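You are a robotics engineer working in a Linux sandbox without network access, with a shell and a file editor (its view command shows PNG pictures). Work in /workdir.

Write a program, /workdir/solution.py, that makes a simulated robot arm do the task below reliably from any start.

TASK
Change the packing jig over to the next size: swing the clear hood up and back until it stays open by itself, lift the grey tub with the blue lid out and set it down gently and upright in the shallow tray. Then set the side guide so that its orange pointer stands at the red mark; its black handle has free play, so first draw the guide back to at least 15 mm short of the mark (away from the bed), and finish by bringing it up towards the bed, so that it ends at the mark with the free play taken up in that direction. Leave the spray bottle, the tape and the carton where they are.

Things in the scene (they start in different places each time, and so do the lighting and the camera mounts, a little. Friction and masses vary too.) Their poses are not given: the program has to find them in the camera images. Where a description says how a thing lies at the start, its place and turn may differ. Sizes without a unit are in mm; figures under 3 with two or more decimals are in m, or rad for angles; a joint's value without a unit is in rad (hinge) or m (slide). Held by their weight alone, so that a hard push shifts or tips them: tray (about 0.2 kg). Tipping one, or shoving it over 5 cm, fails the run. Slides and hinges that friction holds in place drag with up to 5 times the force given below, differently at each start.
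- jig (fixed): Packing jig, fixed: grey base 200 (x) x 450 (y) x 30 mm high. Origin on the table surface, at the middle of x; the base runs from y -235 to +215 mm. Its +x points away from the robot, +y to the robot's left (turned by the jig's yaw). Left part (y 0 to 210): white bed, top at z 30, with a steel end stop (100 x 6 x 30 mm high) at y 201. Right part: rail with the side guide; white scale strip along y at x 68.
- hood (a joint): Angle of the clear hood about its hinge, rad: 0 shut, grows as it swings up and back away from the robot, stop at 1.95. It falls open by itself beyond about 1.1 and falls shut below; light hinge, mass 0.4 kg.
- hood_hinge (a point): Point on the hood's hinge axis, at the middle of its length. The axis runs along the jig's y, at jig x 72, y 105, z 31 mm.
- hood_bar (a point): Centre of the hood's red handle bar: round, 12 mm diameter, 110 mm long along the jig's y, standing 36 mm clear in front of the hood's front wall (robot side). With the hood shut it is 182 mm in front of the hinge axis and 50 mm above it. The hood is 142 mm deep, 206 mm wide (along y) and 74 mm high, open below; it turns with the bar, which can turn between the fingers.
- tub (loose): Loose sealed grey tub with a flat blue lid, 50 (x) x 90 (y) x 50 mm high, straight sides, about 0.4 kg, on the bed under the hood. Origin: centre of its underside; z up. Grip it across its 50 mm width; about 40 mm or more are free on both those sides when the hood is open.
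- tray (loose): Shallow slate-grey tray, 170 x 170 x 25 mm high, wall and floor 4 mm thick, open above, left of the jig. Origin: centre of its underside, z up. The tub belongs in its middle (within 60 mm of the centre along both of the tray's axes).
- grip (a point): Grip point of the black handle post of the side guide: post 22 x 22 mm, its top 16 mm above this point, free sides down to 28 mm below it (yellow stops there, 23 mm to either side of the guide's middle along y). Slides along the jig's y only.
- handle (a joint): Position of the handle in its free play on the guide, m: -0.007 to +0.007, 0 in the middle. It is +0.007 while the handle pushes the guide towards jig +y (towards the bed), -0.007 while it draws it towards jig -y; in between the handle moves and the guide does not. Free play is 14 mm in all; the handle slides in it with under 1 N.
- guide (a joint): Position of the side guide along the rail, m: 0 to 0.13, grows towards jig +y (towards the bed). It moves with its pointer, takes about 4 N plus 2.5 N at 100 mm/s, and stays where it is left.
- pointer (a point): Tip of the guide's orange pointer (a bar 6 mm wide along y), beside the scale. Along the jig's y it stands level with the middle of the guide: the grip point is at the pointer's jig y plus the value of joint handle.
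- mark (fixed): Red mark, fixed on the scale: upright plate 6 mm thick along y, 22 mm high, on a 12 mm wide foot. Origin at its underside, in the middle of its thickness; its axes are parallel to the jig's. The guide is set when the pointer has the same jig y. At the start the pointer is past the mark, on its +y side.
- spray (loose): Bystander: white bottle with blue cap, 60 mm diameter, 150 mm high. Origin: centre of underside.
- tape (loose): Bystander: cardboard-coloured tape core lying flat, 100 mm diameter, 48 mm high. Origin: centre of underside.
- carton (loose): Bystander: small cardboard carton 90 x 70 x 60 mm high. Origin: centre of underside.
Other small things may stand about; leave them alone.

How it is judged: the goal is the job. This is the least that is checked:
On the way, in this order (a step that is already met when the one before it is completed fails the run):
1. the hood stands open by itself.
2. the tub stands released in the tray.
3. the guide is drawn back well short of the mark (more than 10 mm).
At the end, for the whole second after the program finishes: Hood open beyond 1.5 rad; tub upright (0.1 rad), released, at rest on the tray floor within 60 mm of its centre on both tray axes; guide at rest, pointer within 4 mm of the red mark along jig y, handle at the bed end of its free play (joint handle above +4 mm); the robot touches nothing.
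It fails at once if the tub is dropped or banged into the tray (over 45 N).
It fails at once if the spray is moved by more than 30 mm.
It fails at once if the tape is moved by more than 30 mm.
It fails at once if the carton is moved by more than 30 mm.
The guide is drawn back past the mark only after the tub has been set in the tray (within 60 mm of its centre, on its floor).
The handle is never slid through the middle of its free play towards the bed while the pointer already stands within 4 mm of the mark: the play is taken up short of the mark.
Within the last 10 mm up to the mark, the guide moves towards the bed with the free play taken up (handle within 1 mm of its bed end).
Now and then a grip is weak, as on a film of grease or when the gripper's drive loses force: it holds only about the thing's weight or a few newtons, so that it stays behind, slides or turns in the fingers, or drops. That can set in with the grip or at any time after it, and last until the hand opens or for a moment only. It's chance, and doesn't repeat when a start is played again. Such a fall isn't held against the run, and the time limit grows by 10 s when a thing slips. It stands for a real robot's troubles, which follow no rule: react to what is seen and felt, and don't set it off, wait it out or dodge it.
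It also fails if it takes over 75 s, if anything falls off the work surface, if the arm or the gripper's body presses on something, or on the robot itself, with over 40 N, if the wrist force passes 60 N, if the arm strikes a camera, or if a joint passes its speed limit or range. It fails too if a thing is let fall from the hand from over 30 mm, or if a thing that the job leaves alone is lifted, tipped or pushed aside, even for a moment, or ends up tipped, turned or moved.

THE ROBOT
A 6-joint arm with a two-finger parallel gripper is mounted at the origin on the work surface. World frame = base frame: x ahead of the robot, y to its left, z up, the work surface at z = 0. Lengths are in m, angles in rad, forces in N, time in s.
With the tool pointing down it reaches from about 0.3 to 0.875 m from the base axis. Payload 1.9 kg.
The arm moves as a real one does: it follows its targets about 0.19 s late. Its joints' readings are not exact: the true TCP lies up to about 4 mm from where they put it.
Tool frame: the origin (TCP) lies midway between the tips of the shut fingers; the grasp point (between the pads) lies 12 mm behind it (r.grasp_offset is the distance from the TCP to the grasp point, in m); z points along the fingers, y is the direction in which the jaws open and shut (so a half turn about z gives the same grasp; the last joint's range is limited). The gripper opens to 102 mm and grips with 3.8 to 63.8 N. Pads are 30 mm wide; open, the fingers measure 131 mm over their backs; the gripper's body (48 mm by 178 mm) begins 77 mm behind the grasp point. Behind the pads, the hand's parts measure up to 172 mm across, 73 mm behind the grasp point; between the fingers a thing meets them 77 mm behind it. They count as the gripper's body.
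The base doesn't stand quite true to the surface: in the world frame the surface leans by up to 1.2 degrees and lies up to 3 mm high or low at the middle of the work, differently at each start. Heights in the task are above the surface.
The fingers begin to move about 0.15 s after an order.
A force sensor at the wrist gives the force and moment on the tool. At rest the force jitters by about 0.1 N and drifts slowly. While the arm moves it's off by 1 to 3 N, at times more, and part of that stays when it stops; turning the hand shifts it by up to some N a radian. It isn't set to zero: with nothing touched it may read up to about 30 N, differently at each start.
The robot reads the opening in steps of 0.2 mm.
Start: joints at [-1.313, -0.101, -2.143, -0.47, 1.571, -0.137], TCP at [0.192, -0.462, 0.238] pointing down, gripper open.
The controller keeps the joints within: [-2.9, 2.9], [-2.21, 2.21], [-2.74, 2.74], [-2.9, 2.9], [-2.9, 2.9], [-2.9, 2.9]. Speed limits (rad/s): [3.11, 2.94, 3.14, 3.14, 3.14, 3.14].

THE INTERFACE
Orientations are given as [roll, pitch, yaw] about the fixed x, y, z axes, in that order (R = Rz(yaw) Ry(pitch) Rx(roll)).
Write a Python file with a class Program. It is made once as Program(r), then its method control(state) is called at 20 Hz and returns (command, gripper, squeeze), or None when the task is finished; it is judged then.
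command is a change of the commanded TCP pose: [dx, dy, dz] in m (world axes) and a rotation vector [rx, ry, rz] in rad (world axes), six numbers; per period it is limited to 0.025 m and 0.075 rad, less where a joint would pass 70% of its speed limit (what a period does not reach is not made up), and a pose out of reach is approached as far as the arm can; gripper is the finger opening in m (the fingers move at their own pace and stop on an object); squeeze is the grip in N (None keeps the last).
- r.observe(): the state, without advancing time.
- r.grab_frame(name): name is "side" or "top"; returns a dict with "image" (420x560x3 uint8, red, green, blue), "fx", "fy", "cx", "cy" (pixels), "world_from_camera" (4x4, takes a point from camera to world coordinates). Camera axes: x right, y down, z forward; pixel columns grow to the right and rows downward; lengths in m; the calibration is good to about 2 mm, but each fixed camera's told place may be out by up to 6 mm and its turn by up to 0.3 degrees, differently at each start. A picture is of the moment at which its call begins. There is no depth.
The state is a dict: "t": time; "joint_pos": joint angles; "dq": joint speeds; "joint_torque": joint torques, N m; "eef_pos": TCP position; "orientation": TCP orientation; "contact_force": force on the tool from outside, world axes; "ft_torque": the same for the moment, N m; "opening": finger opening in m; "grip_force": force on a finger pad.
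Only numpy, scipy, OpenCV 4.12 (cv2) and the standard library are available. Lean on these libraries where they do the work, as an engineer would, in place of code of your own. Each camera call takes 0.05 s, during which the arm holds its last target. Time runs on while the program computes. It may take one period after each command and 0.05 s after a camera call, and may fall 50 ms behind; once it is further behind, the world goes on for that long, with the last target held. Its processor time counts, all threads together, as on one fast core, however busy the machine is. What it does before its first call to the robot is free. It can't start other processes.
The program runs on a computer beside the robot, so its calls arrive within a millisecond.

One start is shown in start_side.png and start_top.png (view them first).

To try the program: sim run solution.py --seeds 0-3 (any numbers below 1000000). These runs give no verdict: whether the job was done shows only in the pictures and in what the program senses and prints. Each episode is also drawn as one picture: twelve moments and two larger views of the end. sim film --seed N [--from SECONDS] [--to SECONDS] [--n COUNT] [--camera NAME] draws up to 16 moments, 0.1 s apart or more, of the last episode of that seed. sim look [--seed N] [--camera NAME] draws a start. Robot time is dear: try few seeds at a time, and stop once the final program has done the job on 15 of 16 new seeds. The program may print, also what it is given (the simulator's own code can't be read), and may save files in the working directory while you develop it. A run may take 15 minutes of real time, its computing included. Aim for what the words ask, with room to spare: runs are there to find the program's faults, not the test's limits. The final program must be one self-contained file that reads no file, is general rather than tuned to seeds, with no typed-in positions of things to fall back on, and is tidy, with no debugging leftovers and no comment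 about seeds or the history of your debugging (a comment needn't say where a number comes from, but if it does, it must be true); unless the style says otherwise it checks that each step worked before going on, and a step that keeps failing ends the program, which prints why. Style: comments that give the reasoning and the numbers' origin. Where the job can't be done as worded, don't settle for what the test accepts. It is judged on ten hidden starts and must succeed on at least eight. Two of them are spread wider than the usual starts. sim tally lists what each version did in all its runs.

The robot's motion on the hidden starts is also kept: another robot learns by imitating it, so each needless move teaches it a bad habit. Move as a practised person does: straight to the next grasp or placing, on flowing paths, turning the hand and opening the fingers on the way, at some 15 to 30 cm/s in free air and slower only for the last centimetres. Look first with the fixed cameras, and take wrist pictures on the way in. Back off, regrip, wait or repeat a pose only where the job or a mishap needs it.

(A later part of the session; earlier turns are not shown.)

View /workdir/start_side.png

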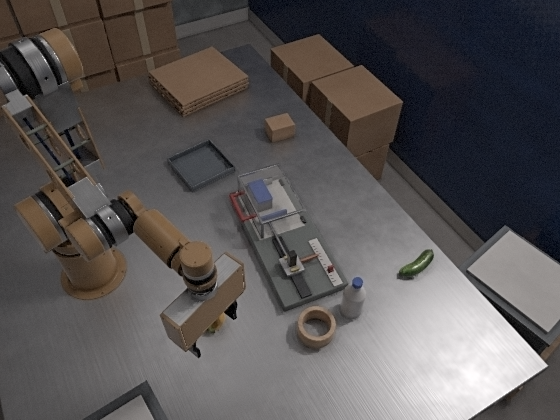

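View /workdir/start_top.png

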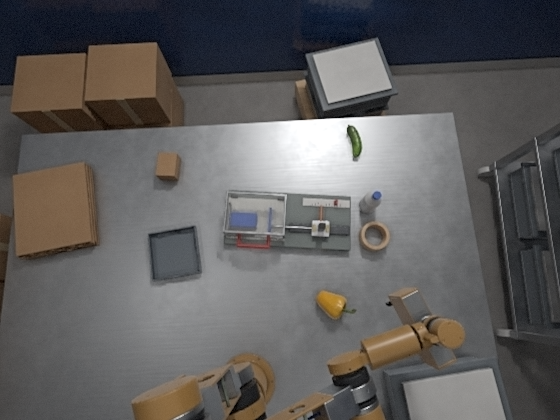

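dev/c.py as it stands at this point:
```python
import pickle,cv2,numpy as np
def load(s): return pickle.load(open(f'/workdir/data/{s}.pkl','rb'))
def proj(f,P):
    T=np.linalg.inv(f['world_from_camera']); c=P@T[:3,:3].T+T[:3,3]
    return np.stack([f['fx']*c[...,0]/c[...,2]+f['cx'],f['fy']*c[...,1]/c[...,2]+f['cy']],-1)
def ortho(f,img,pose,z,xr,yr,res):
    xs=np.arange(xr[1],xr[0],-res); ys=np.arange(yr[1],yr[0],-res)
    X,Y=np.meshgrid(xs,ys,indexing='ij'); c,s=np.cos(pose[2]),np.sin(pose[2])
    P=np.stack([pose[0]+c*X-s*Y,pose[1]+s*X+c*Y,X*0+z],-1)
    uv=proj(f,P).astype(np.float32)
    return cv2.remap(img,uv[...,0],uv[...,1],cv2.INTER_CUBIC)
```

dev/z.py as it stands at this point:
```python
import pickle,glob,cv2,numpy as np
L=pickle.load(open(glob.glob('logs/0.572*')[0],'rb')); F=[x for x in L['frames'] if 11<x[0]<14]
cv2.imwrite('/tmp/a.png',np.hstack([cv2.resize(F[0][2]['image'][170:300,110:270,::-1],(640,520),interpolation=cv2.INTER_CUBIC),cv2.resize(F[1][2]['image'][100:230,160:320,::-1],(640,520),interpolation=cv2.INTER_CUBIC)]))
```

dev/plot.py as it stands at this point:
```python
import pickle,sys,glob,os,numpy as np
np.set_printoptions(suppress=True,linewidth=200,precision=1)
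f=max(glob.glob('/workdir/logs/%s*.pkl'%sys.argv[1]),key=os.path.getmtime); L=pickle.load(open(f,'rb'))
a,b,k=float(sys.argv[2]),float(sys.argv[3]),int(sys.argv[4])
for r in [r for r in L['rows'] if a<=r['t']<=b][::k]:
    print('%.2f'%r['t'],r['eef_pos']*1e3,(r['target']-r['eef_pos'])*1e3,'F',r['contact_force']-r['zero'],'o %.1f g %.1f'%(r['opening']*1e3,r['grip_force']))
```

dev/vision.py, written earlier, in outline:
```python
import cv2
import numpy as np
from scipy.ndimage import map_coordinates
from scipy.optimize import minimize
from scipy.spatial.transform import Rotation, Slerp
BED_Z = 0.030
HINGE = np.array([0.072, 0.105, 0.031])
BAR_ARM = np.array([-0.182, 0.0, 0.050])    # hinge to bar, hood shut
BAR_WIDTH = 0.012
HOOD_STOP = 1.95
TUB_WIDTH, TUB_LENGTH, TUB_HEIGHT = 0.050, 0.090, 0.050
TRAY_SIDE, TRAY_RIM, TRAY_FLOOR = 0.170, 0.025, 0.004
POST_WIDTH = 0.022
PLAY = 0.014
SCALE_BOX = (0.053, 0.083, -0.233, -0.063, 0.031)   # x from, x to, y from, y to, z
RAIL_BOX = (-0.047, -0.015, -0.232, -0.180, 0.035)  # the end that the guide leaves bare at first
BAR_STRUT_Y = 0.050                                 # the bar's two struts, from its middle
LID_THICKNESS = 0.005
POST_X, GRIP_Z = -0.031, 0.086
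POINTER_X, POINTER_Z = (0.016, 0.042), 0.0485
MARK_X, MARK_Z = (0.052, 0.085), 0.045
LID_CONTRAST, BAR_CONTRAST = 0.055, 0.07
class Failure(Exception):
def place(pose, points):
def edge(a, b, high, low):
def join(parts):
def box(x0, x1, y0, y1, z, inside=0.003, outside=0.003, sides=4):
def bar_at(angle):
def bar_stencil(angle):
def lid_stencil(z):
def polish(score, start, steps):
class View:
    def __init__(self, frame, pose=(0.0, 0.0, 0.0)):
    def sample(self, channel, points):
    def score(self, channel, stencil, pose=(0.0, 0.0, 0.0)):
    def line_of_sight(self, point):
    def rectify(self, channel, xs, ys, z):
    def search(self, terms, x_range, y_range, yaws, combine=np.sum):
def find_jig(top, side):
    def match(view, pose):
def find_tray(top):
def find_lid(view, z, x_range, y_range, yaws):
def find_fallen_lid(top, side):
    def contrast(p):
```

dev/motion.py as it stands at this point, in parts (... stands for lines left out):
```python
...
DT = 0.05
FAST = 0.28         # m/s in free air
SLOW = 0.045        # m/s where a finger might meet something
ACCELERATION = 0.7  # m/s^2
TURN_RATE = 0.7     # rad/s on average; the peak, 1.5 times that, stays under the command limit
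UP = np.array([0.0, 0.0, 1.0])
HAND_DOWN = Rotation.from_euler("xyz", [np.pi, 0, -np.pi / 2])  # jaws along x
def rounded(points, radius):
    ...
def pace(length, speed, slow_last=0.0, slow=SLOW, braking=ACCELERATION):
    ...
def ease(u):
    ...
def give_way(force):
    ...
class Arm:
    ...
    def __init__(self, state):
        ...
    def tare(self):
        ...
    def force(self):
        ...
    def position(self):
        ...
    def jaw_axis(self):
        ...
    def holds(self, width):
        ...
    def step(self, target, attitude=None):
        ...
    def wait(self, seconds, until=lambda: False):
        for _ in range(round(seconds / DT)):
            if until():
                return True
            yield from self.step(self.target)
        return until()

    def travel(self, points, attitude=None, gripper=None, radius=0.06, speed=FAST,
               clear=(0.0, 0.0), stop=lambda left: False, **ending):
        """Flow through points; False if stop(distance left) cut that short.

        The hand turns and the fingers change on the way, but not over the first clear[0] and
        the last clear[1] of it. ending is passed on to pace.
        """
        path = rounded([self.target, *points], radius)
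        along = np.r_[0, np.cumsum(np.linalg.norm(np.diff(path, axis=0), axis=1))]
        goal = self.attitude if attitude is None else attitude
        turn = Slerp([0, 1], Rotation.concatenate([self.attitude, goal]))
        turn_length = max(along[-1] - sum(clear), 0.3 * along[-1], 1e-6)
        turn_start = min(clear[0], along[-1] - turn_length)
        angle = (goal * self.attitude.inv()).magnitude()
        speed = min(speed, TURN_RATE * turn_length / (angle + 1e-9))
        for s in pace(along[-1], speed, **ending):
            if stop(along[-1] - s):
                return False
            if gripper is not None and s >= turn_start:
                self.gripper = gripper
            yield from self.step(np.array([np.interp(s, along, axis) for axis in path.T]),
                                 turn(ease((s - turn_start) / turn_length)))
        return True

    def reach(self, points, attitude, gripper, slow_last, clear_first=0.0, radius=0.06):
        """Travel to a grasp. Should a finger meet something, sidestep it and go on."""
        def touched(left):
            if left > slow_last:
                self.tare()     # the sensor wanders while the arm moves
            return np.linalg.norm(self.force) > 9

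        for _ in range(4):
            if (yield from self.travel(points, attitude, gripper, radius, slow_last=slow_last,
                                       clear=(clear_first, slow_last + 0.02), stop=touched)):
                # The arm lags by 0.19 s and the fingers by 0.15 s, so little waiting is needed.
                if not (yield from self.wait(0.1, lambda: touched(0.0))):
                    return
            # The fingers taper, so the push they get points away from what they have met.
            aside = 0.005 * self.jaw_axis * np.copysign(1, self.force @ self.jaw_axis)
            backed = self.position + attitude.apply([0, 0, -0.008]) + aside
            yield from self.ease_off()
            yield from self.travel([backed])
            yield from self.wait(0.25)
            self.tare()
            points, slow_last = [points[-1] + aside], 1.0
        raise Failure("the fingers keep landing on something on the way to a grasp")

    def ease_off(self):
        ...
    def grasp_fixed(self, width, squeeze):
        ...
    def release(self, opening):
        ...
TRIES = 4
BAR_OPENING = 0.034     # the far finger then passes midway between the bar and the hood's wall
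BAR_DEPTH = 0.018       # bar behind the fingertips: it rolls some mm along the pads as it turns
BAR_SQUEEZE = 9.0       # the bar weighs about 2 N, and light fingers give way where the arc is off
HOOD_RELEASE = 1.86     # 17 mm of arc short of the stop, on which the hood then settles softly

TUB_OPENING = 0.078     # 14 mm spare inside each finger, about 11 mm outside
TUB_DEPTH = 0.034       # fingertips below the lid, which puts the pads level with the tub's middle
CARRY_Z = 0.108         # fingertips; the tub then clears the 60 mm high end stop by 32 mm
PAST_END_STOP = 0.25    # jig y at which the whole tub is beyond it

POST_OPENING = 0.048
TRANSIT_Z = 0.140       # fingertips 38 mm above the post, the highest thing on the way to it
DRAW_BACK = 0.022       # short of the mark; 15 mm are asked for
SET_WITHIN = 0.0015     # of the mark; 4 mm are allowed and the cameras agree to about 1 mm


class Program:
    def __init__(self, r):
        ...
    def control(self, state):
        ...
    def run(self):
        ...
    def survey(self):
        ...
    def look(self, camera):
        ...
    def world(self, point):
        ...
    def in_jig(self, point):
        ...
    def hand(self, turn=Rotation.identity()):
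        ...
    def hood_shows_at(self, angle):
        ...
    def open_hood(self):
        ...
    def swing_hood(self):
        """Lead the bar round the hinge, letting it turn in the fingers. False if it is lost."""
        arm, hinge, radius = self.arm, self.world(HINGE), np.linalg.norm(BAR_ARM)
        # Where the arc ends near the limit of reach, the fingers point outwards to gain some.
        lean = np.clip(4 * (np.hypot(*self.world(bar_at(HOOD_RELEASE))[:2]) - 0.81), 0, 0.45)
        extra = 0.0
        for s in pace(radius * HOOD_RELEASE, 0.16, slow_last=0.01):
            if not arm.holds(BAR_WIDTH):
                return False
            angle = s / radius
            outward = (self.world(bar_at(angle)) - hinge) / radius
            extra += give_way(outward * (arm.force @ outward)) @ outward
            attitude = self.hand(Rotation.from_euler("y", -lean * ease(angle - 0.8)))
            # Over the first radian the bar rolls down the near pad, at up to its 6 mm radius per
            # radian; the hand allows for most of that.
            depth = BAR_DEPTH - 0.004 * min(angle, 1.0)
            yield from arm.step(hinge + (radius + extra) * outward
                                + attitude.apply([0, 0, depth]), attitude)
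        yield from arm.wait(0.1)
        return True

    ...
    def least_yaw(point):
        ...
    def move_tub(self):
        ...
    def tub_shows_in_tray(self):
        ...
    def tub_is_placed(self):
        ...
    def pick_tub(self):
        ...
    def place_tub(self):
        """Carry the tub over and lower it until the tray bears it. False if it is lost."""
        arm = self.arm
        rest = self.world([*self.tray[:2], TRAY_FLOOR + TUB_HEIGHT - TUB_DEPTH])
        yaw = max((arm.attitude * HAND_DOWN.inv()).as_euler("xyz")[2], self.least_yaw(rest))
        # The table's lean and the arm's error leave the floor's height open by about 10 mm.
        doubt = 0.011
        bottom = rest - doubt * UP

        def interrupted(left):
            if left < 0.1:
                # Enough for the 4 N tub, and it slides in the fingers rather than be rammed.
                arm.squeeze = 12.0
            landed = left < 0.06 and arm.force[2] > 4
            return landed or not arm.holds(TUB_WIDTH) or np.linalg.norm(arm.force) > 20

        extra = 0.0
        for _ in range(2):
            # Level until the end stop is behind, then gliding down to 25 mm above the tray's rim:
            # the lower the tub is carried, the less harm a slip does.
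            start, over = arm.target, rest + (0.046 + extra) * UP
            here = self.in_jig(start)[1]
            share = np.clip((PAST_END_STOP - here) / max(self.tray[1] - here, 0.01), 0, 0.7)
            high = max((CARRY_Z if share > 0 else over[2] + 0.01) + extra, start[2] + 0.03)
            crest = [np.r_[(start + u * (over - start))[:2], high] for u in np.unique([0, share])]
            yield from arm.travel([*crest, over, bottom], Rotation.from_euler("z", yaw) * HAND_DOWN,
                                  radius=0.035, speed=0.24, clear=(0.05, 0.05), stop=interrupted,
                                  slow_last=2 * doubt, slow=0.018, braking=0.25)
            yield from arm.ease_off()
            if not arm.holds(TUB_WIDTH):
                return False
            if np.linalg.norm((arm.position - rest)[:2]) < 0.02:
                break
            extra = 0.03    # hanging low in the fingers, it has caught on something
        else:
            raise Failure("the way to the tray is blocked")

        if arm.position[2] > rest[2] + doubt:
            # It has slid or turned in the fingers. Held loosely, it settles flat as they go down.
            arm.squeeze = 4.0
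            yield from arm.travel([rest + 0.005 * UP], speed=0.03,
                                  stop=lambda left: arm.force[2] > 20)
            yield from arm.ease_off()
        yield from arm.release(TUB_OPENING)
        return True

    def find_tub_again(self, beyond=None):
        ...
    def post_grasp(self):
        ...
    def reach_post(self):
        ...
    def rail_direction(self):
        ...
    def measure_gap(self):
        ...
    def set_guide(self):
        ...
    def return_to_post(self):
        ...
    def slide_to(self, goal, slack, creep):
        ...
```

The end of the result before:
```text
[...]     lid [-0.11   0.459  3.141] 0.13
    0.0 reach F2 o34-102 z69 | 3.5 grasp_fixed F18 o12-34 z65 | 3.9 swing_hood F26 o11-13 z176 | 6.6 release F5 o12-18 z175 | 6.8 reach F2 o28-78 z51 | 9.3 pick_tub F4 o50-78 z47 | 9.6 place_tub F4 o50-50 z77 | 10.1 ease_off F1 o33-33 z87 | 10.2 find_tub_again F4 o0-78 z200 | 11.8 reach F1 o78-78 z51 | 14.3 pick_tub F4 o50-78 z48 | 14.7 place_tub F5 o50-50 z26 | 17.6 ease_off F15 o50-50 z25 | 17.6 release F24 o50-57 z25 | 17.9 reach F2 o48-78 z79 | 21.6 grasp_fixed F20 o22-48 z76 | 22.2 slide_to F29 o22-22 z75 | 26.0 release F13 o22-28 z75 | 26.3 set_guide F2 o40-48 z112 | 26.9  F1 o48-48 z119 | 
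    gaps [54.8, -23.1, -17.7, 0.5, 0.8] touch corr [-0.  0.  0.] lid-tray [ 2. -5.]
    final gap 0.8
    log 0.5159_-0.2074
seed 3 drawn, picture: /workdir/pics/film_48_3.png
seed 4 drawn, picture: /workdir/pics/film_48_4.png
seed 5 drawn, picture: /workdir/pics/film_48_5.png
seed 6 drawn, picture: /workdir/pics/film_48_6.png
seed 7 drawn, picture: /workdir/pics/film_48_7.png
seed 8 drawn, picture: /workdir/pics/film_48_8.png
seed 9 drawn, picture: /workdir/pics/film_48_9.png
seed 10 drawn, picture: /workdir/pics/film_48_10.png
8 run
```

```bash
cd /workdir; cat > dev/inj.py <<'E'

_Q=Program
class Program(_Q):
    def run(s):
        yield from super().run()
        yield from s.arm.travel([s.arm.target+.05*UP, s.world([-.15,.3,.25])]); yield from s.arm.wait(.4)
        v=s.look('top'); p=find_stripe(v,POINTER_X,POINTER_Z); m=find_stripe(v,MARK_X,MARK_Z); print('TOP gap',round((p-m)*1e3,1),'start mark',round((p-s.mark)*1e3,1))
    def control(s,st):
        global BAR_DEPTH
        o=super().control(st)
        if o is None: return o
        if not hasattr(s,'plan'):
            k=min(PLANS,key=lambda k:abs(k-s.jig[0])); s.plan=[list(p)+[0] for p in PLANS[k]]
        ph=s.L['rows'][-1]['ph']
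        if 'swing' not in ph: BAR_DEPTH=.018
        for p in s.plan:
            if ph.endswith(p[0]) or p[4]>p[1]: p[4]+=1
            if p[1]<p[4]<=p[1]+p[3] and o[1]==0:
                if 'swing' in ph: BAR_DEPTH-=.004
                return o[0],p[2],o[2]
        return o
PLANS={.54:[('swing_hood',10,.024,7),('place_tub',30,.054,3)],
       .62:[('swing_hood',27,.03,7),('place_tub',26,.054,3)],
       .572:[('swing_hood',19,.03,7),('place_tub',34,.054,3)]}
E
cat dev/vision.py dev/motion.py dev/log.py dev/inj.py > dev/try_inj.py; sim run dev/try_inj.py --seeds 0-2
cat > dev/z.py <<'E'
import pickle,glob,cv2,numpy as np,os
from c import ortho
o=[]
for k in('0.5415','0.619','0.572'):
    L=pickle.load(open(glob.glob(f'logs/{k}*')[0],'rb')); m=L['vars']['mark']; c=[]
    for (t,n,f),z in zip(L['frames'][-2:],(.052,.047)):
        a=ortho(f,f['image'],L['vars']['jig_seen_by'][n],z,(-.07,.09),(m-.06,m+.05999),.00025)[:640,:480,::-1].copy()
        for d in(-4,4): cv2.line(a,(240+4*d,0),(240+4*d,640),(0,255,0))
        c.append(a)
    o.append(np.vstack(c))
cv2.imwrite('/tmp/a.png',np.hstack(o))
E
python3 dev/z.py
```

View /tmp/a.png

```text
seed 0: ran (30.62 s, 0.32 s of it while the program computed)
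  peaks (forces smoothed over 0.04 s; joint_speed as a share of its limit): {'wrist_N': 59.11, 'joint_speed': 0.35}
  printed:
    lid [-0.01   0.146 -0.089] 0.12
    lid [-0.013  0.144 -0.084] 0.09
    The bar has slipped from the fingers; watching which way the hood falls.
    hood 1.95 False top 0.0
    hood 0.0 True side 0.24
    hood 1.95 True side 0.18
    The tub has slipped from the fingers; looking for it.
    lid [-0.109  0.391  3.058] 0.14
    fallen [-0.112  0.396  0.056] [0.   0.   3.06]
    lid [-0.108  0.395  3.083] 0.14
    TOP gap 0.8 start mark 0.9
    0.0 reach F1 o34-102 z67 | 3.8 grasp_fixed F3 o12-34 z64 | 4.2 swing_hood F21 o7-24 z199 | 5.3 open_hood F1 o0-34 z266 | 6.0 reach F2 o34-34 z67 | 8.2 grasp_fixed F2 o12-34 z64 | 8.6 swing_hood F21 o12-13 z180 | 11.3 release F6 o12-18 z179 | 11.5 reach F2 o28-78 z52 | 14.0 pick_tub F1 o50-78 z47 | 14.3 place_tub F6 o50-54 z68 | 16.2 ease_off F43 o47-47 z65 | 16.2 find_tub_again F52 o4-78 z201 | 17.9 reach F3 o48-78 z80 | 21.8 grasp_fixed F18 o22-48 z76 | 22.2 slide_to F24 o22-22 z76 | 25.7 release F11 o22-28 z75 | 26.0 set_guide F2 o39-48 z112 | 26.5  F3 o48-48 z251 | 
    gaps [26.5, -23.3, -18.4, 0.4, 0.5] touch corr [-0. -0. -0.] lid-tray [  8. -25.]
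    final gap 0.4
    log 0.5415_-0.1224
seed 1: stopped at 11.92 s: the force at the wrist passed 60 N (11.92 s, 0.3 s of it while the program computed)
  peaks (forces smoothed over 0.04 s; joint_speed as a share of its limit): {'wrist_N': 61.27, 'joint_speed': 0.33}
  printed:
    lid [-0.011  0.141  0.02 ] 0.12
    lid [-0.012  0.138 -0.011] 0.09
    The bar has slipped from the fingers; watching which way the hood falls.
    hood 1.95 True side 0.15
    The tub has slipped from the fingers; looking for it.
seed 2: ran (31.23 s, 0.28 s of it while the program computed)
  peaks (forces smoothed over 0.04 s; joint_speed as a share of its limit): {'wrist_N': 23.94, 'joint_speed': 0.33}
  printed:
    lid [-0.016  0.142 -0.069] 0.11
    lid [-0.015  0.145 -0.07 ] 0.06
    The bar has slipped from the fingers; watching which way the hood falls.
    hood 1.95 False top 0.0
    hood 0.0 True side 0.23
    hood 1.95 True side 0.14
    lid [-0.129  0.428  3.054] 0.1
    TOP gap 0.4 start mark 0.2
    0.0 reach F1 o34-102 z69 | 3.9 grasp_fixed F22 o13-34 z62 | 4.4 swing_hood F22 o4-30 z232 | 6.1 open_hood F2 o0-34 z282 | 6.8 reach F2 o34-34 z67 | 9.2 grasp_fixed F9 o12-34 z63 | 9.6 swing_hood F25 o12-13 z180 | 12.3 release F3 o12-18 z179 | 12.5 reach F1 o28-78 z52 | 15.0 pick_tub F5 o50-78 z47 | 15.3 place_tub F6 o50-54 z58 | 17.4 ease_off F16 o50-50 z53 | 17.4 place_tub F17 o50-50 z32 | 18.4 ease_off F7 o50-50 z31 | 18.5 release F7 o50-56 z29 | 18.7 reach F2 o48-78 z80 | 22.4 grasp_fixed F12 o22-48 z75 | 22.8 slide_to F30 o22-22 z75 | 26.2 release F13 o22-28 z74 | 26.5 set_guide F3 o40-48 z112 | 27.1  F3 o48-48 z250 | 
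    gaps [26.6, -23.5, -19.8, 0.5, 0.5] touch corr [-4.8  0.5  0. ] lid-tray [ -5. -12.]
    final gap 0.7
    log 0.5722_-0.0915
seed 0 drawn, picture: /workdir/pics/film_51_0.png
seed 1 drawn, picture: /workdir/pics/film_51_1.png
seed 2 drawn, picture: /workdir/pics/film_51_2.png
3 run
```

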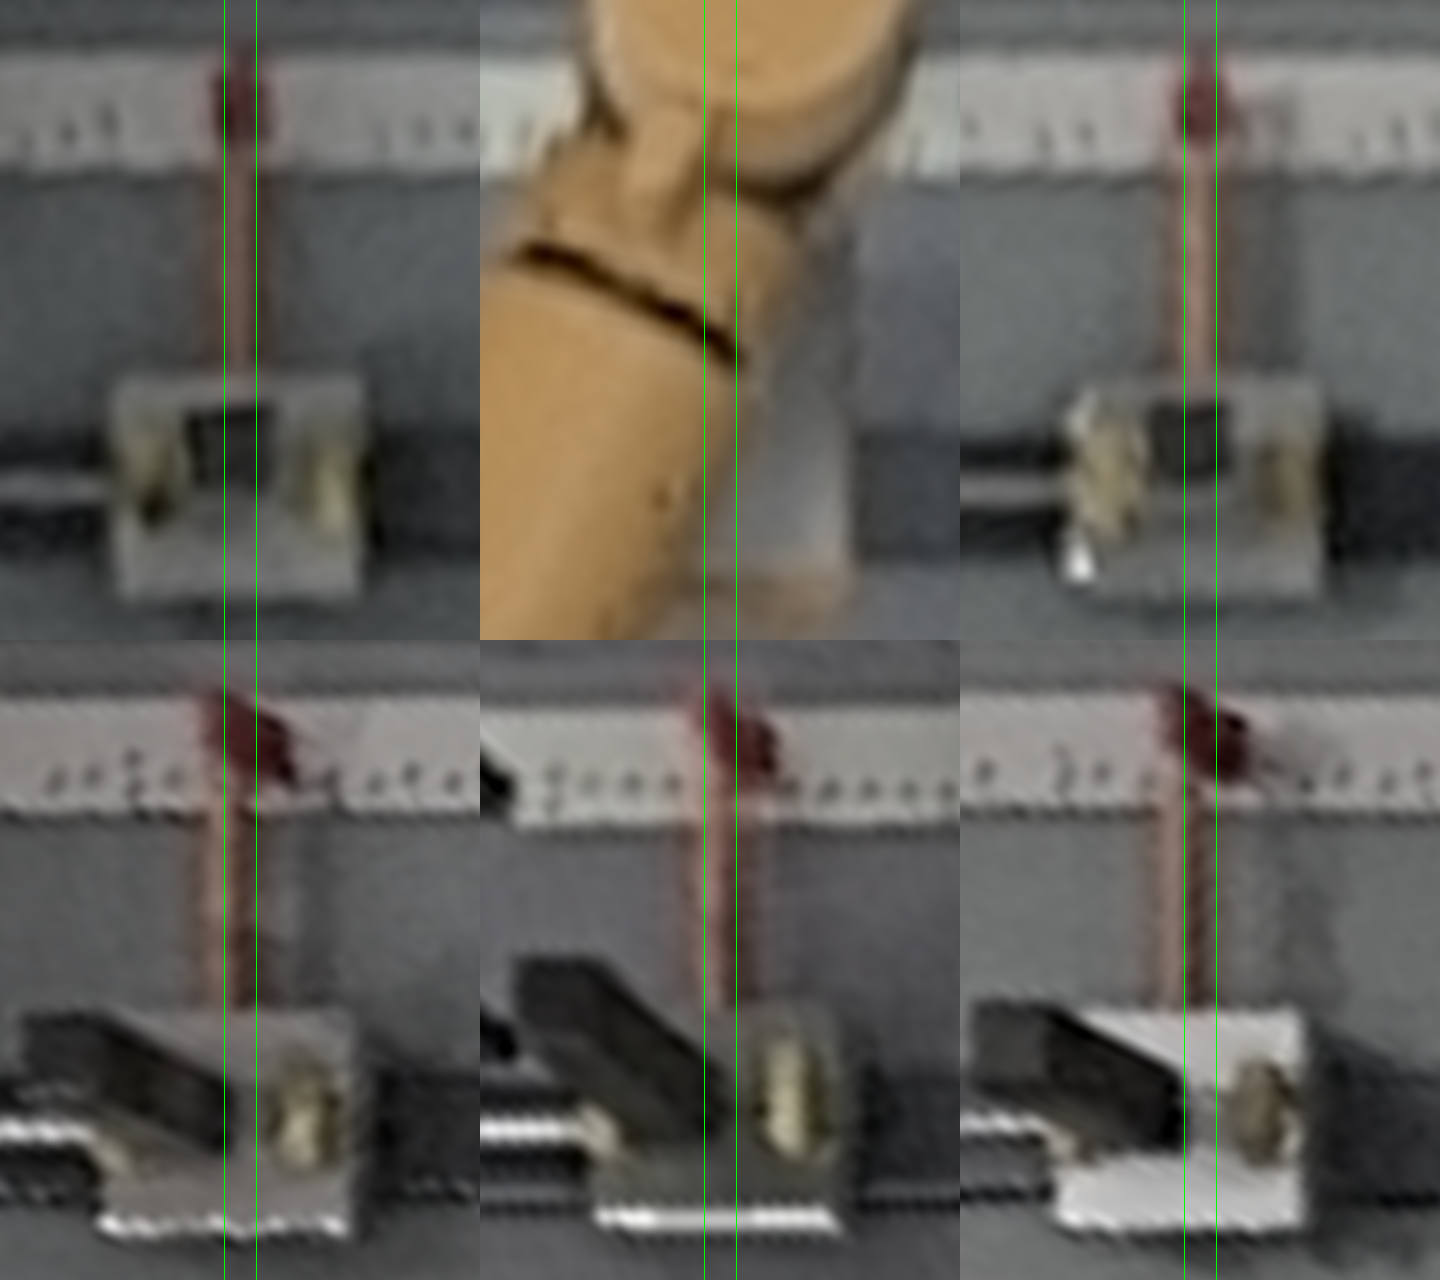

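```bash
cd /workdir; python3 - <<'E'
def rep(a,b):
    global s
    assert s.count(a)==1,a
    s=s.replace(a,b)
def between(a,b,new):
    global s
    i=s.index(a); j=s.index(b,i) if b else len(s); s=s[:i]+new+s[j:]
s=open('dev/motion.py').read()
between("def pace","def ease",'''def pace(length, speed, zones=()):
    """Distance covered after each period, from rest to rest.

    Each of zones is (stretch, limit): a speed limit that holds over the path's last stretch.
    """
    done, v = 0.0, 0.0
    while done < length:
        left = length - done
        limits = [np.sqrt(limit ** 2 + 2 * ACCELERATION * max(left - stretch - v * DT, 0.0))
                  for stretch, limit in zones]
        v = min(v + ACCELERATION * DT, speed, np.sqrt(2 * ACCELERATION * left), *limits)
        done = min(done + v * DT, length)
        yield done


''')
rep('''speed=FAST,
               clear=(0.0, 0.0), stop=lambda left: False, **ending):''','''speed=FAST, zones=(),
               clear=(0.0, 0.0), stop=lambda left: False):''')
rep(" ending is passed on to pace.","")
rep("pace(along[-1], speed, **ending)","pace(along[-1], speed, zones)")
rep("radius, slow_last=slow_last,","radius, zones=[(slow_last, SLOW)],")
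rep("0.16, slow_last=0.01)","0.16, [(0.01, SLOW)])")
between("        extra = 0.0\n        for _ in range(2):","        if arm.position[2] > rest[2] + doubt",'''        # Should the tub drop now, the fingers shut over its lid, so they come down to that height
        # slowly: landing on something at 33 mm/s measured 36 N.
        zones = [(TUB_DEPTH + 2 * doubt, 0.035), (2 * doubt, 0.018)]
        for height in (CARRY_Z, CARRY_Z + 0.03):    # higher if, hanging low, it has caught
            yield from arm.travel(
                [np.r_[arm.target[:2], height], np.r_[rest[:2], height], bottom],
                Rotation.from_euler("z", yaw) * HAND_DOWN, radius=0.035, speed=0.24, zones=zones,
                clear=(0.05, 0.06), stop=interrupted)
            yield from arm.ease_off()
            if not arm.holds(TUB_WIDTH):
                return False
            if np.linalg.norm((arm.position - rest)[:2]) < 0.02:
                break
        else:
            raise Failure("the way to the tray is blocked")

''')
rep("PAST_END_STOP = 0.25    # jig y at which the whole tub is beyond it\n","")
open('dev/motion.py','w').write(s)
s=open('dev/inj.py').read()
s=s[:s.index('PLANS={')]+'''PLANS={.54:[('place_tub',35,.054,3)], .62:[('place_tub',31,.054,3)], .572:[('place_tub',33,.054,3)]}
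'''
open('dev/inj.py','w').write(s)
E
cat dev/vision.py dev/motion.py dev/log.py dev/inj.py > dev/try_inj.py; sim run dev/try_inj.py --seeds 0-2; python3 dev/plot.py 0.619 11.5 13 1
```

```text
seed 0: ran (31.46 s, 0.36 s of it while the program computed)
  peaks (forces smoothed over 0.04 s; joint_speed as a share of its limit): {'wrist_N': 21.39, 'joint_speed': 0.34}
  printed:
    lid [-0.01   0.146 -0.089] 0.12
    lid [-0.013  0.144 -0.084] 0.09
    hood 1.95 True side 0.18
    The tub has slipped from the fingers; looking for it.
    lid [-0.117  0.395  2.864] 0.14
    fallen [-0.119  0.392  0.079] [0.   0.   2.86]
    lid [-0.111  0.426  2.877] 0.14
    TOP gap 0.9 start mark 0.8
    0.0 reach F2 o34-102 z67 | 3.9 grasp_fixed F3 o12-34 z64 | 4.2 swing_hood F21 o12-13 z180 | 6.9 release F5 o12-18 z179 | 7.2 reach F2 o28-78 z52 | 9.6 pick_tub F2 o50-78 z47 | 10.0 place_tub F6 o47-54 z67 | 12.1 ease_off F1 o35-35 z65 | 12.2 find_tub_again F17 o1-78 z202 | 13.8 reach F2 o78-78 z50 | 16.2 pick_tub F2 o50-78 z46 | 16.6 place_tub F6 o50-50 z48 | 18.2 ease_off F6 o50-50 z46 | 18.2 place_tub F19 o50-50 z32 | 19.0 ease_off F7 o50-50 z31 | 19.0 release F6 o50-56 z30 | 19.3 reach F2 o48-78 z79 | 22.8 grasp_fixed F18 o22-48 z76 | 23.2 slide_to F24 o22-22 z76 | 26.7 release F11 o22-28 z75 | 27.0 set_guide F2 o39-48 z106 | 27.5  F3 o48-48 z251 | 
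    gaps [26.8, -23.3, -18.4, 0.4, 0.5] touch corr [-0. -0. -0.] lid-tray [5. 6.]
    final gap 0.4
    log 0.5415_-0.1224
seed 1: ran (31.89 s, 0.34 s of it while the program computed)
  peaks (forces smoothed over 0.04 s; joint_speed as a share of its limit): {'wrist_N': 20.33, 'joint_speed': 0.34}
  printed:
    lid [-0.011  0.141  0.02 ] 0.12
    lid [-0.012  0.138 -0.011] 0.09
    hood 1.95 True side 0.14
    The tub has slipped from the fingers; looking for it.
    lid [-0.063  0.381  0.052] 0.18
    fallen [-0.064  0.384  0.062] [0.2  0.   0.04]
    lid [-0.049  0.388  0.073] 0.17
    TOP gap 0.6 start mark 0.7
    0.0 reach F2 o34-102 z68 | 4.2 grasp_fixed F19 o12-34 z66 | 4.7 swing_hood F16 o12-12 z180 | 7.4 release F3 o12-18 z178 | 7.6 reach F2 o28-78 z51 | 10.1 pick_tub F2 o50-78 z47 | 10.4 place_tub F4 o48-54 z67 | 12.4 ease_off F0 o35-35 z66 | 12.4 find_tub_again F3 o1-78 z202 | 14.0 reach F1 o78-78 z34 | 16.6 pick_tub F1 o50-78 z29 | 16.9 place_tub F6 o50-50 z37 | 18.8 ease_off F6 o50-50 z36 | 18.9 place_tub F7 o50-50 z32 | 19.3 ease_off F2 o50-50 z30 | 19.3 release F6 o50-57 z29 | 19.6 reach F2 o48-78 z81 | 23.0 grasp_fixed F13 o22-48 z76 | 23.4 slide_to F25 o22-22 z75 | 27.0 release F9 o22-28 z75 | 27.3 set_guide F2 o40-48 z106 | 27.8  F3 o48-48 z250 | 
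    gaps [37.7, -23.3, -18.3, -0.1, 0.2] touch corr [ 4.   0.4 -0. ] lid-tray [ 3. -4.]
    final gap -0.0
    log 0.6191_0.0120
seed 2: ran (31.68 s, 0.38 s of it while the program computed)
  peaks (forces smoothed over 0.04 s; joint_speed as a share of its limit): {'wrist_N': 23.69, 'joint_speed': 0.33}
  printed:
    lid [-0.016  0.142 -0.069] 0.11
    lid [-0.015  0.145 -0.07 ] 0.06
    hood 1.95 True side 0.14
    The tub has slipped from the fingers; looking for it.
    lid [-0.148  0.442  3.047] 0.12
    fallen [-0.147  0.442  0.067] [0.   0.   3.09]
    lid [-0.129  0.443  3.063] 0.09
    TOP gap 0.5 start mark 0.2
    0.0 reach F2 o34-102 z69 | 4.0 grasp_fixed F22 o13-34 z62 | 4.5 swing_hood F22 o12-12 z180 | 7.2 release F4 o12-18 z178 | 7.5 reach F2 o28-78 z52 | 9.9 pick_tub F5 o50-78 z47 | 10.3 place_tub F7 o49-54 z77 | 12.3 ease_off F1 o36-36 z72 | 12.4 find_tub_again F2 o1-78 z202 | 13.9 reach F2 o78-78 z37 | 16.3 pick_tub F4 o50-78 z33 | 16.7 place_tub F7 o50-50 z38 | 18.6 ease_off F24 o50-50 z37 | 18.6 place_tub F25 o50-50 z33 | 19.0 ease_off F9 o50-50 z31 | 19.1 release F8 o50-56 z30 | 19.3 reach F2 o48-78 z80 | 23.0 grasp_fixed F11 o22-48 z75 | 23.4 slide_to F31 o22-22 z75 | 26.8 release F13 o22-28 z74 | 27.1 set_guide F1 o40-48 z105 | 27.6  F3 o48-48 z250 | 
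    gaps [26.6, -23.5, -19.9, 0.6, 0.7] touch corr [-4.8  0.5  0. ] lid-tray [-5.  3.]
    final gap 0.7
    log 0.5722_-0.0915
seed 0 drawn, picture: /workdir/pics/film_54_0.png
seed 1 drawn, picture: /workdir/pics/film_54_1.png
seed 2 drawn, picture: /workdir/pics/film_54_2.png
3 run
11.54 [560. 277. 109.] [-14.8  53.   -1. ] F [-1.7 -1.  -2.4] o 49.8 g 30.0
11.59 [556.8 288.6 109. ] [-14.8  53.1  -1. ] F [-2.  -0.1 -3.1] o 49.8 g 30.0
11.64 [553.5 300.1 109. ] [-14.8  53.1  -1. ] F [-0.9 -1.2 -2.9] o 49.8 g 30.0
11.69 [550.3 311.6 109. ] [-14.8  53.1  -1.6] F [-1.3 -0.2 -4. ] o 49.8 g 30.0
11.74 [547.1 323.2 109. ] [-14.6  52.5  -5.1] F [-0.1 -1.2 -2.3] o 49.8 g 30.0
11.79 [543.8 334.7 109. ] [-13.6  49.  -11.8] F [ 0.2  0.3 -2.9] o 49.8 g 30.0
11.84 [540.8 346.3 108.8] [-11.7  41.6 -19.6] F [-1.  -0.5 -1.2] o 50.0 g 12.0
11.89 [537.9 357.7 107.9] [ -9.3  32.  -26. ] F [-0.9  1.4 -0.1] o 50.0 g 12.0
11.94 [534.9 368.  105.1] [ -6.5  22.3 -29.1] F [-0.4  0.2 -1.4] o 50.0 g 12.0
11.99 [532.5 376.4 100.3] [ -4.2  13.9 -28.9] F [ 0.2 -0.1 -1.9] o 50.0 g 12.0
12.04 [530.4 382.3  93.7] [ -2.    8.1 -25.4] F [ 0.2  1.2 -2.5] o 50.0 g 12.0
12.09 [528.6 385.8  86.5] [ -0.3   4.6 -20.1] F [ 0.1  1.  -4.3] o 50.0 g 12.0
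12.14 [527.6 387.5  79.7] [  0.8   2.8 -15.1] F [-0.7  1.3 -3.9] o 50.0 g 12.0
12.19 [527.5 388.4  74.6] [  0.8   2.  -11.7] F [-1.3  0.6  0.2] o 52.6 g 0.0
12.24 [527.9 388.7  71.1] [ 0.4  1.7 -9.9] F [-0.6  0.   0.3] o 53.4 g 0.0
12.29 [528.4 389.   68.7] [-0.   1.4 -9.3] F [-0.2 -0.2  0.3] o 53.8 g 0.0
12.34 [528.9 389.3  67.1] [-0.5  1.  -9.5] F [ 0.1 -0.3 -0.2] o 47.7 g 0.0
12.39 [529.2 389.5  65.6] [0. 0. 0.] F [-0.2 -0.4  0.1] o 35.4 g 0.0
12.44 [529.4 389.6  64. ] [-0.2 -0.1  3.4] F [-0.3 -0.4  0.6] o 21.4 g 0.0
12.49 [529.1 389.5  62.3] [ 0.1 -0.   8.5] F [-1.  -0.1 -0.2] o 8.5 g 0.0
12.54 [529.  389.4  62.4] [ 0.2  0.1 13.7] F [-0.7  0.   0.1] o 3.0 g 0.0
12.59 [528.8 389.3  63.6] [ 0.4  0.2 19.5] F [-0.2  0.7 -0.3] o 1.1 g 0.0
12.64 [528.7 389.2  66.1] [ 0.5  0.3 25.7] F [-0.6 -0.1 -0.2] o 7.6 g 0.0
12.69 [528.8 389.2  70. ] [ 0.4  0.2 32.3] F [-1.   0.   0.3] o 19.5 g 0.0
12.74 [528.9 389.3  75.1] [ 0.3  0.2 39.5] F [-1.2 -0.9  0.3] o 33.5 g 0.0
12.79 [528.9 389.3  81.6] [ 0.3  0.2 47. ] F [-0.9 -0.6 -0.1] o 48.1 g 0.0
12.84 [529.  389.3  89.6] [ 0.2  0.2 53. ] F [-0.2  0.4 -0.2] o 63.0 g 0.0
12.89 [529.  389.4  99.1] [ 0.   1.4 57.4] F [ 0.2 -0.2 -0.6] o 72.7 g 0.0
12.94 [529.2 389.5 110.4] [-0.5  5.2 59.6] F [0.6 0.5 0.2] o 76.1 g 0.0
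12.99 [529.5 389.7 123. ] [-1.6 12.  58.9] F [ 0.3 -1.2  0.1] o 77.4 g 0.0
```

```bash
cd /workdir; cat > dev/z.py <<'E'
import pickle,glob,cv2,numpy as np
o=[]
for k in('0.5415','0.619','0.572'):
    L=pickle.load(open(glob.glob(f'logs/{k}*')[0],'rb')); F=[x for x in L['frames'] if 11<x[0]<15]
    o.append(np.hstack([cv2.resize(F[0][2]['image'][170:300,110:270,::-1],(640,520),interpolation=cv2.INTER_CUBIC),cv2.resize(F[1][2]['image'][80:210,140:300,::-1],(640,520),interpolation=cv2.INTER_CUBIC)]))
cv2.imwrite('/tmp/a.png',np.vstack(o))
E
python3 dev/z.py; mkdir -p keep; cp logs/0.5415* logs/0.619* logs/0.572* keep/
```

View /tmp/a.png

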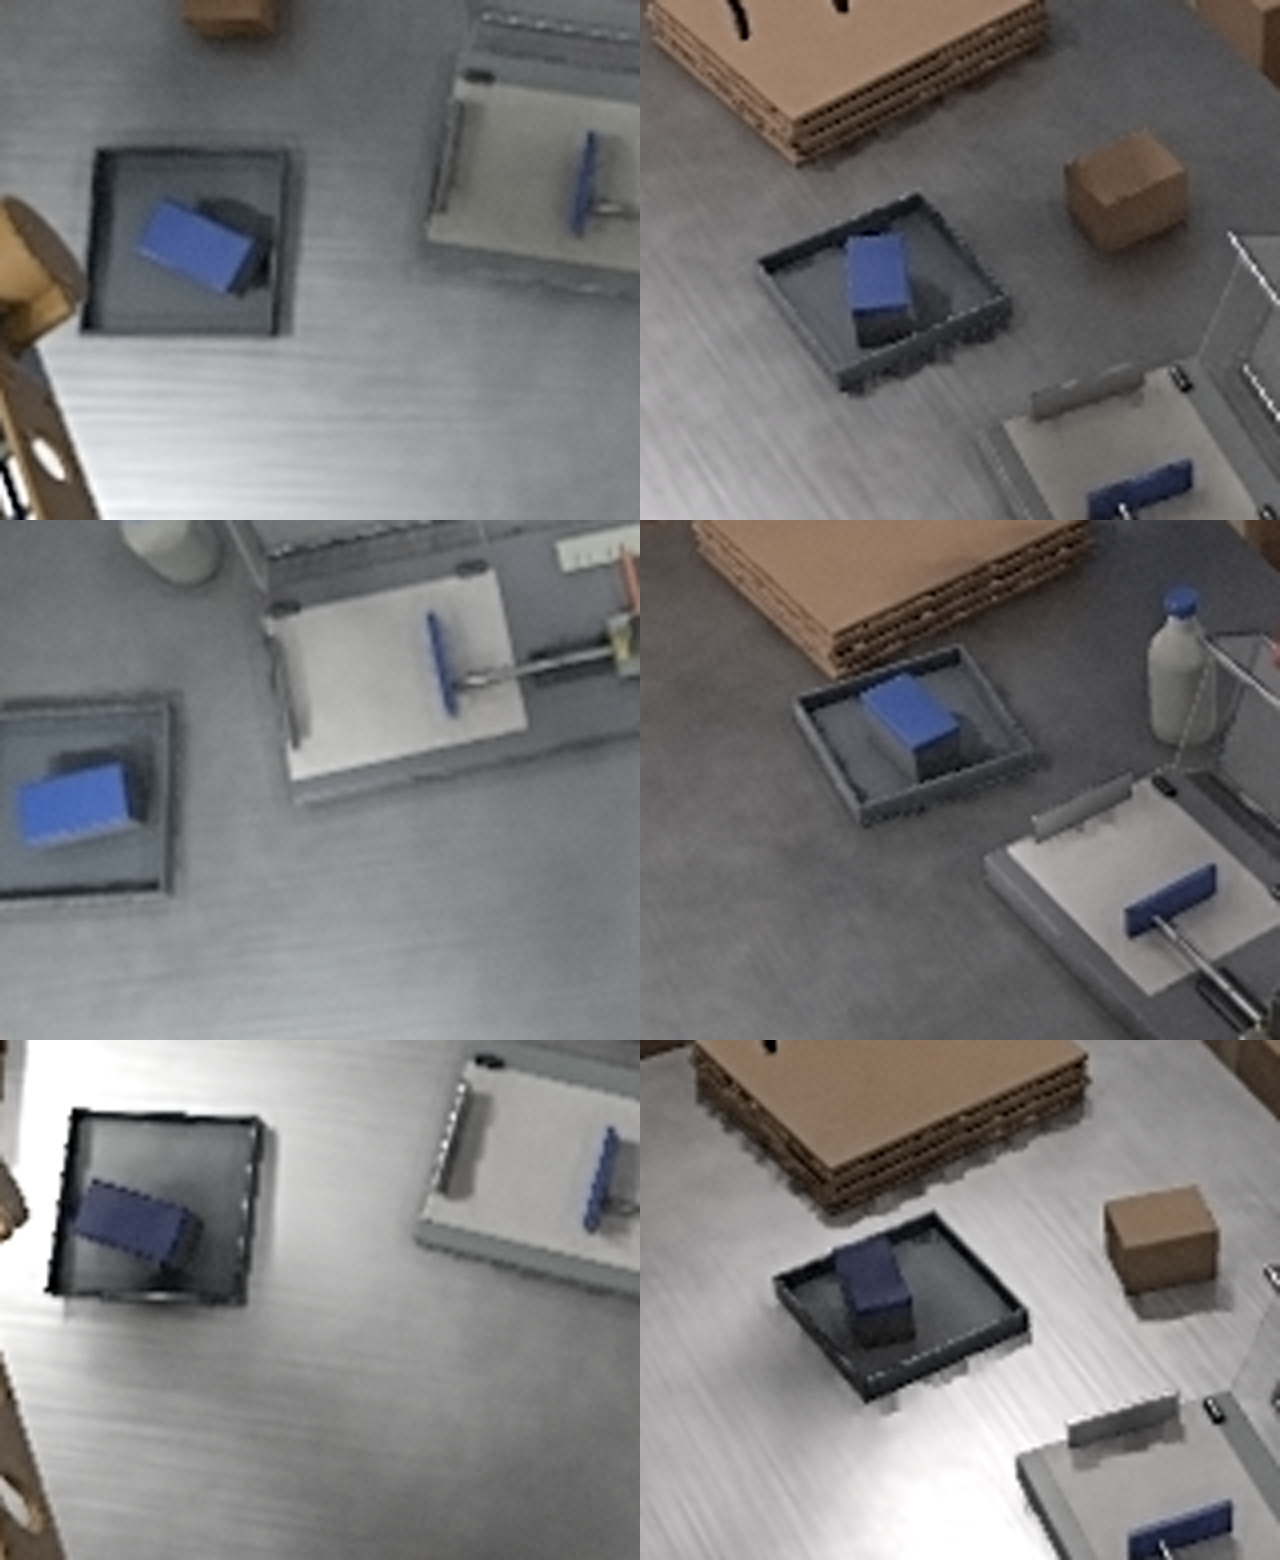

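```bash
cd /workdir; cat > dev/z.py <<'E'
import pickle,glob,cv2,numpy as np
from vision import *
np.set_printoptions(suppress=True,precision=3,linewidth=200)
for k in('0.5415','0.619','0.572'):
    L=pickle.load(open(glob.glob(f'keep/{k}*')[0],'rb')); F=[x for x in L['frames'] if 11<x[0]<15]
    V=[View(f,L['vars']['jig_seen_by'][n]) for t,n,f in F[:2]]
    for v in V: print(find_lid(v,.054,(-.35,.25),(.02,.7),np.arange(0,np.pi,.15)), v.line_of_sight([-.1,.4,.05]))
    print(find_fallen_lid(*V)[0], L['vars']['tray'])
E
python3 dev/z.py
```

```text
(array([-0.116,  0.399,  2.863]), np.float64(0.13892303216964638)) [-0.121 -0.358  1.   ]
(array([-0.123,  0.398,  2.887]), np.float64(0.13202352734639292)) [-0.237 -1.098  1.   ]
[-0.119  0.392  0.079] [-0.116  0.42   0.2  ]
(array([-0.061,  0.385,  0.058]), np.float64(0.17138483644799984)) [-0.181 -0.388  1.   ]
(array([-0.066,  0.38 ,  0.017]), np.float64(0.1321598489550834)) [-0.458 -1.076  1.   ]
[-0.064  0.384  0.062] [-0.052  0.392  1.4  ]
(array([-0.146,  0.446,  3.051]), np.float64(0.12099867757964643)) [-0.152 -0.398  1.   ]
(array([-0.143,  0.451,  3.059]), np.float64(0.0983000855813635)) [-0.297 -1.118  1.   ]
[-0.147  0.442  0.067] [-0.124  0.44   0.2  ]
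```

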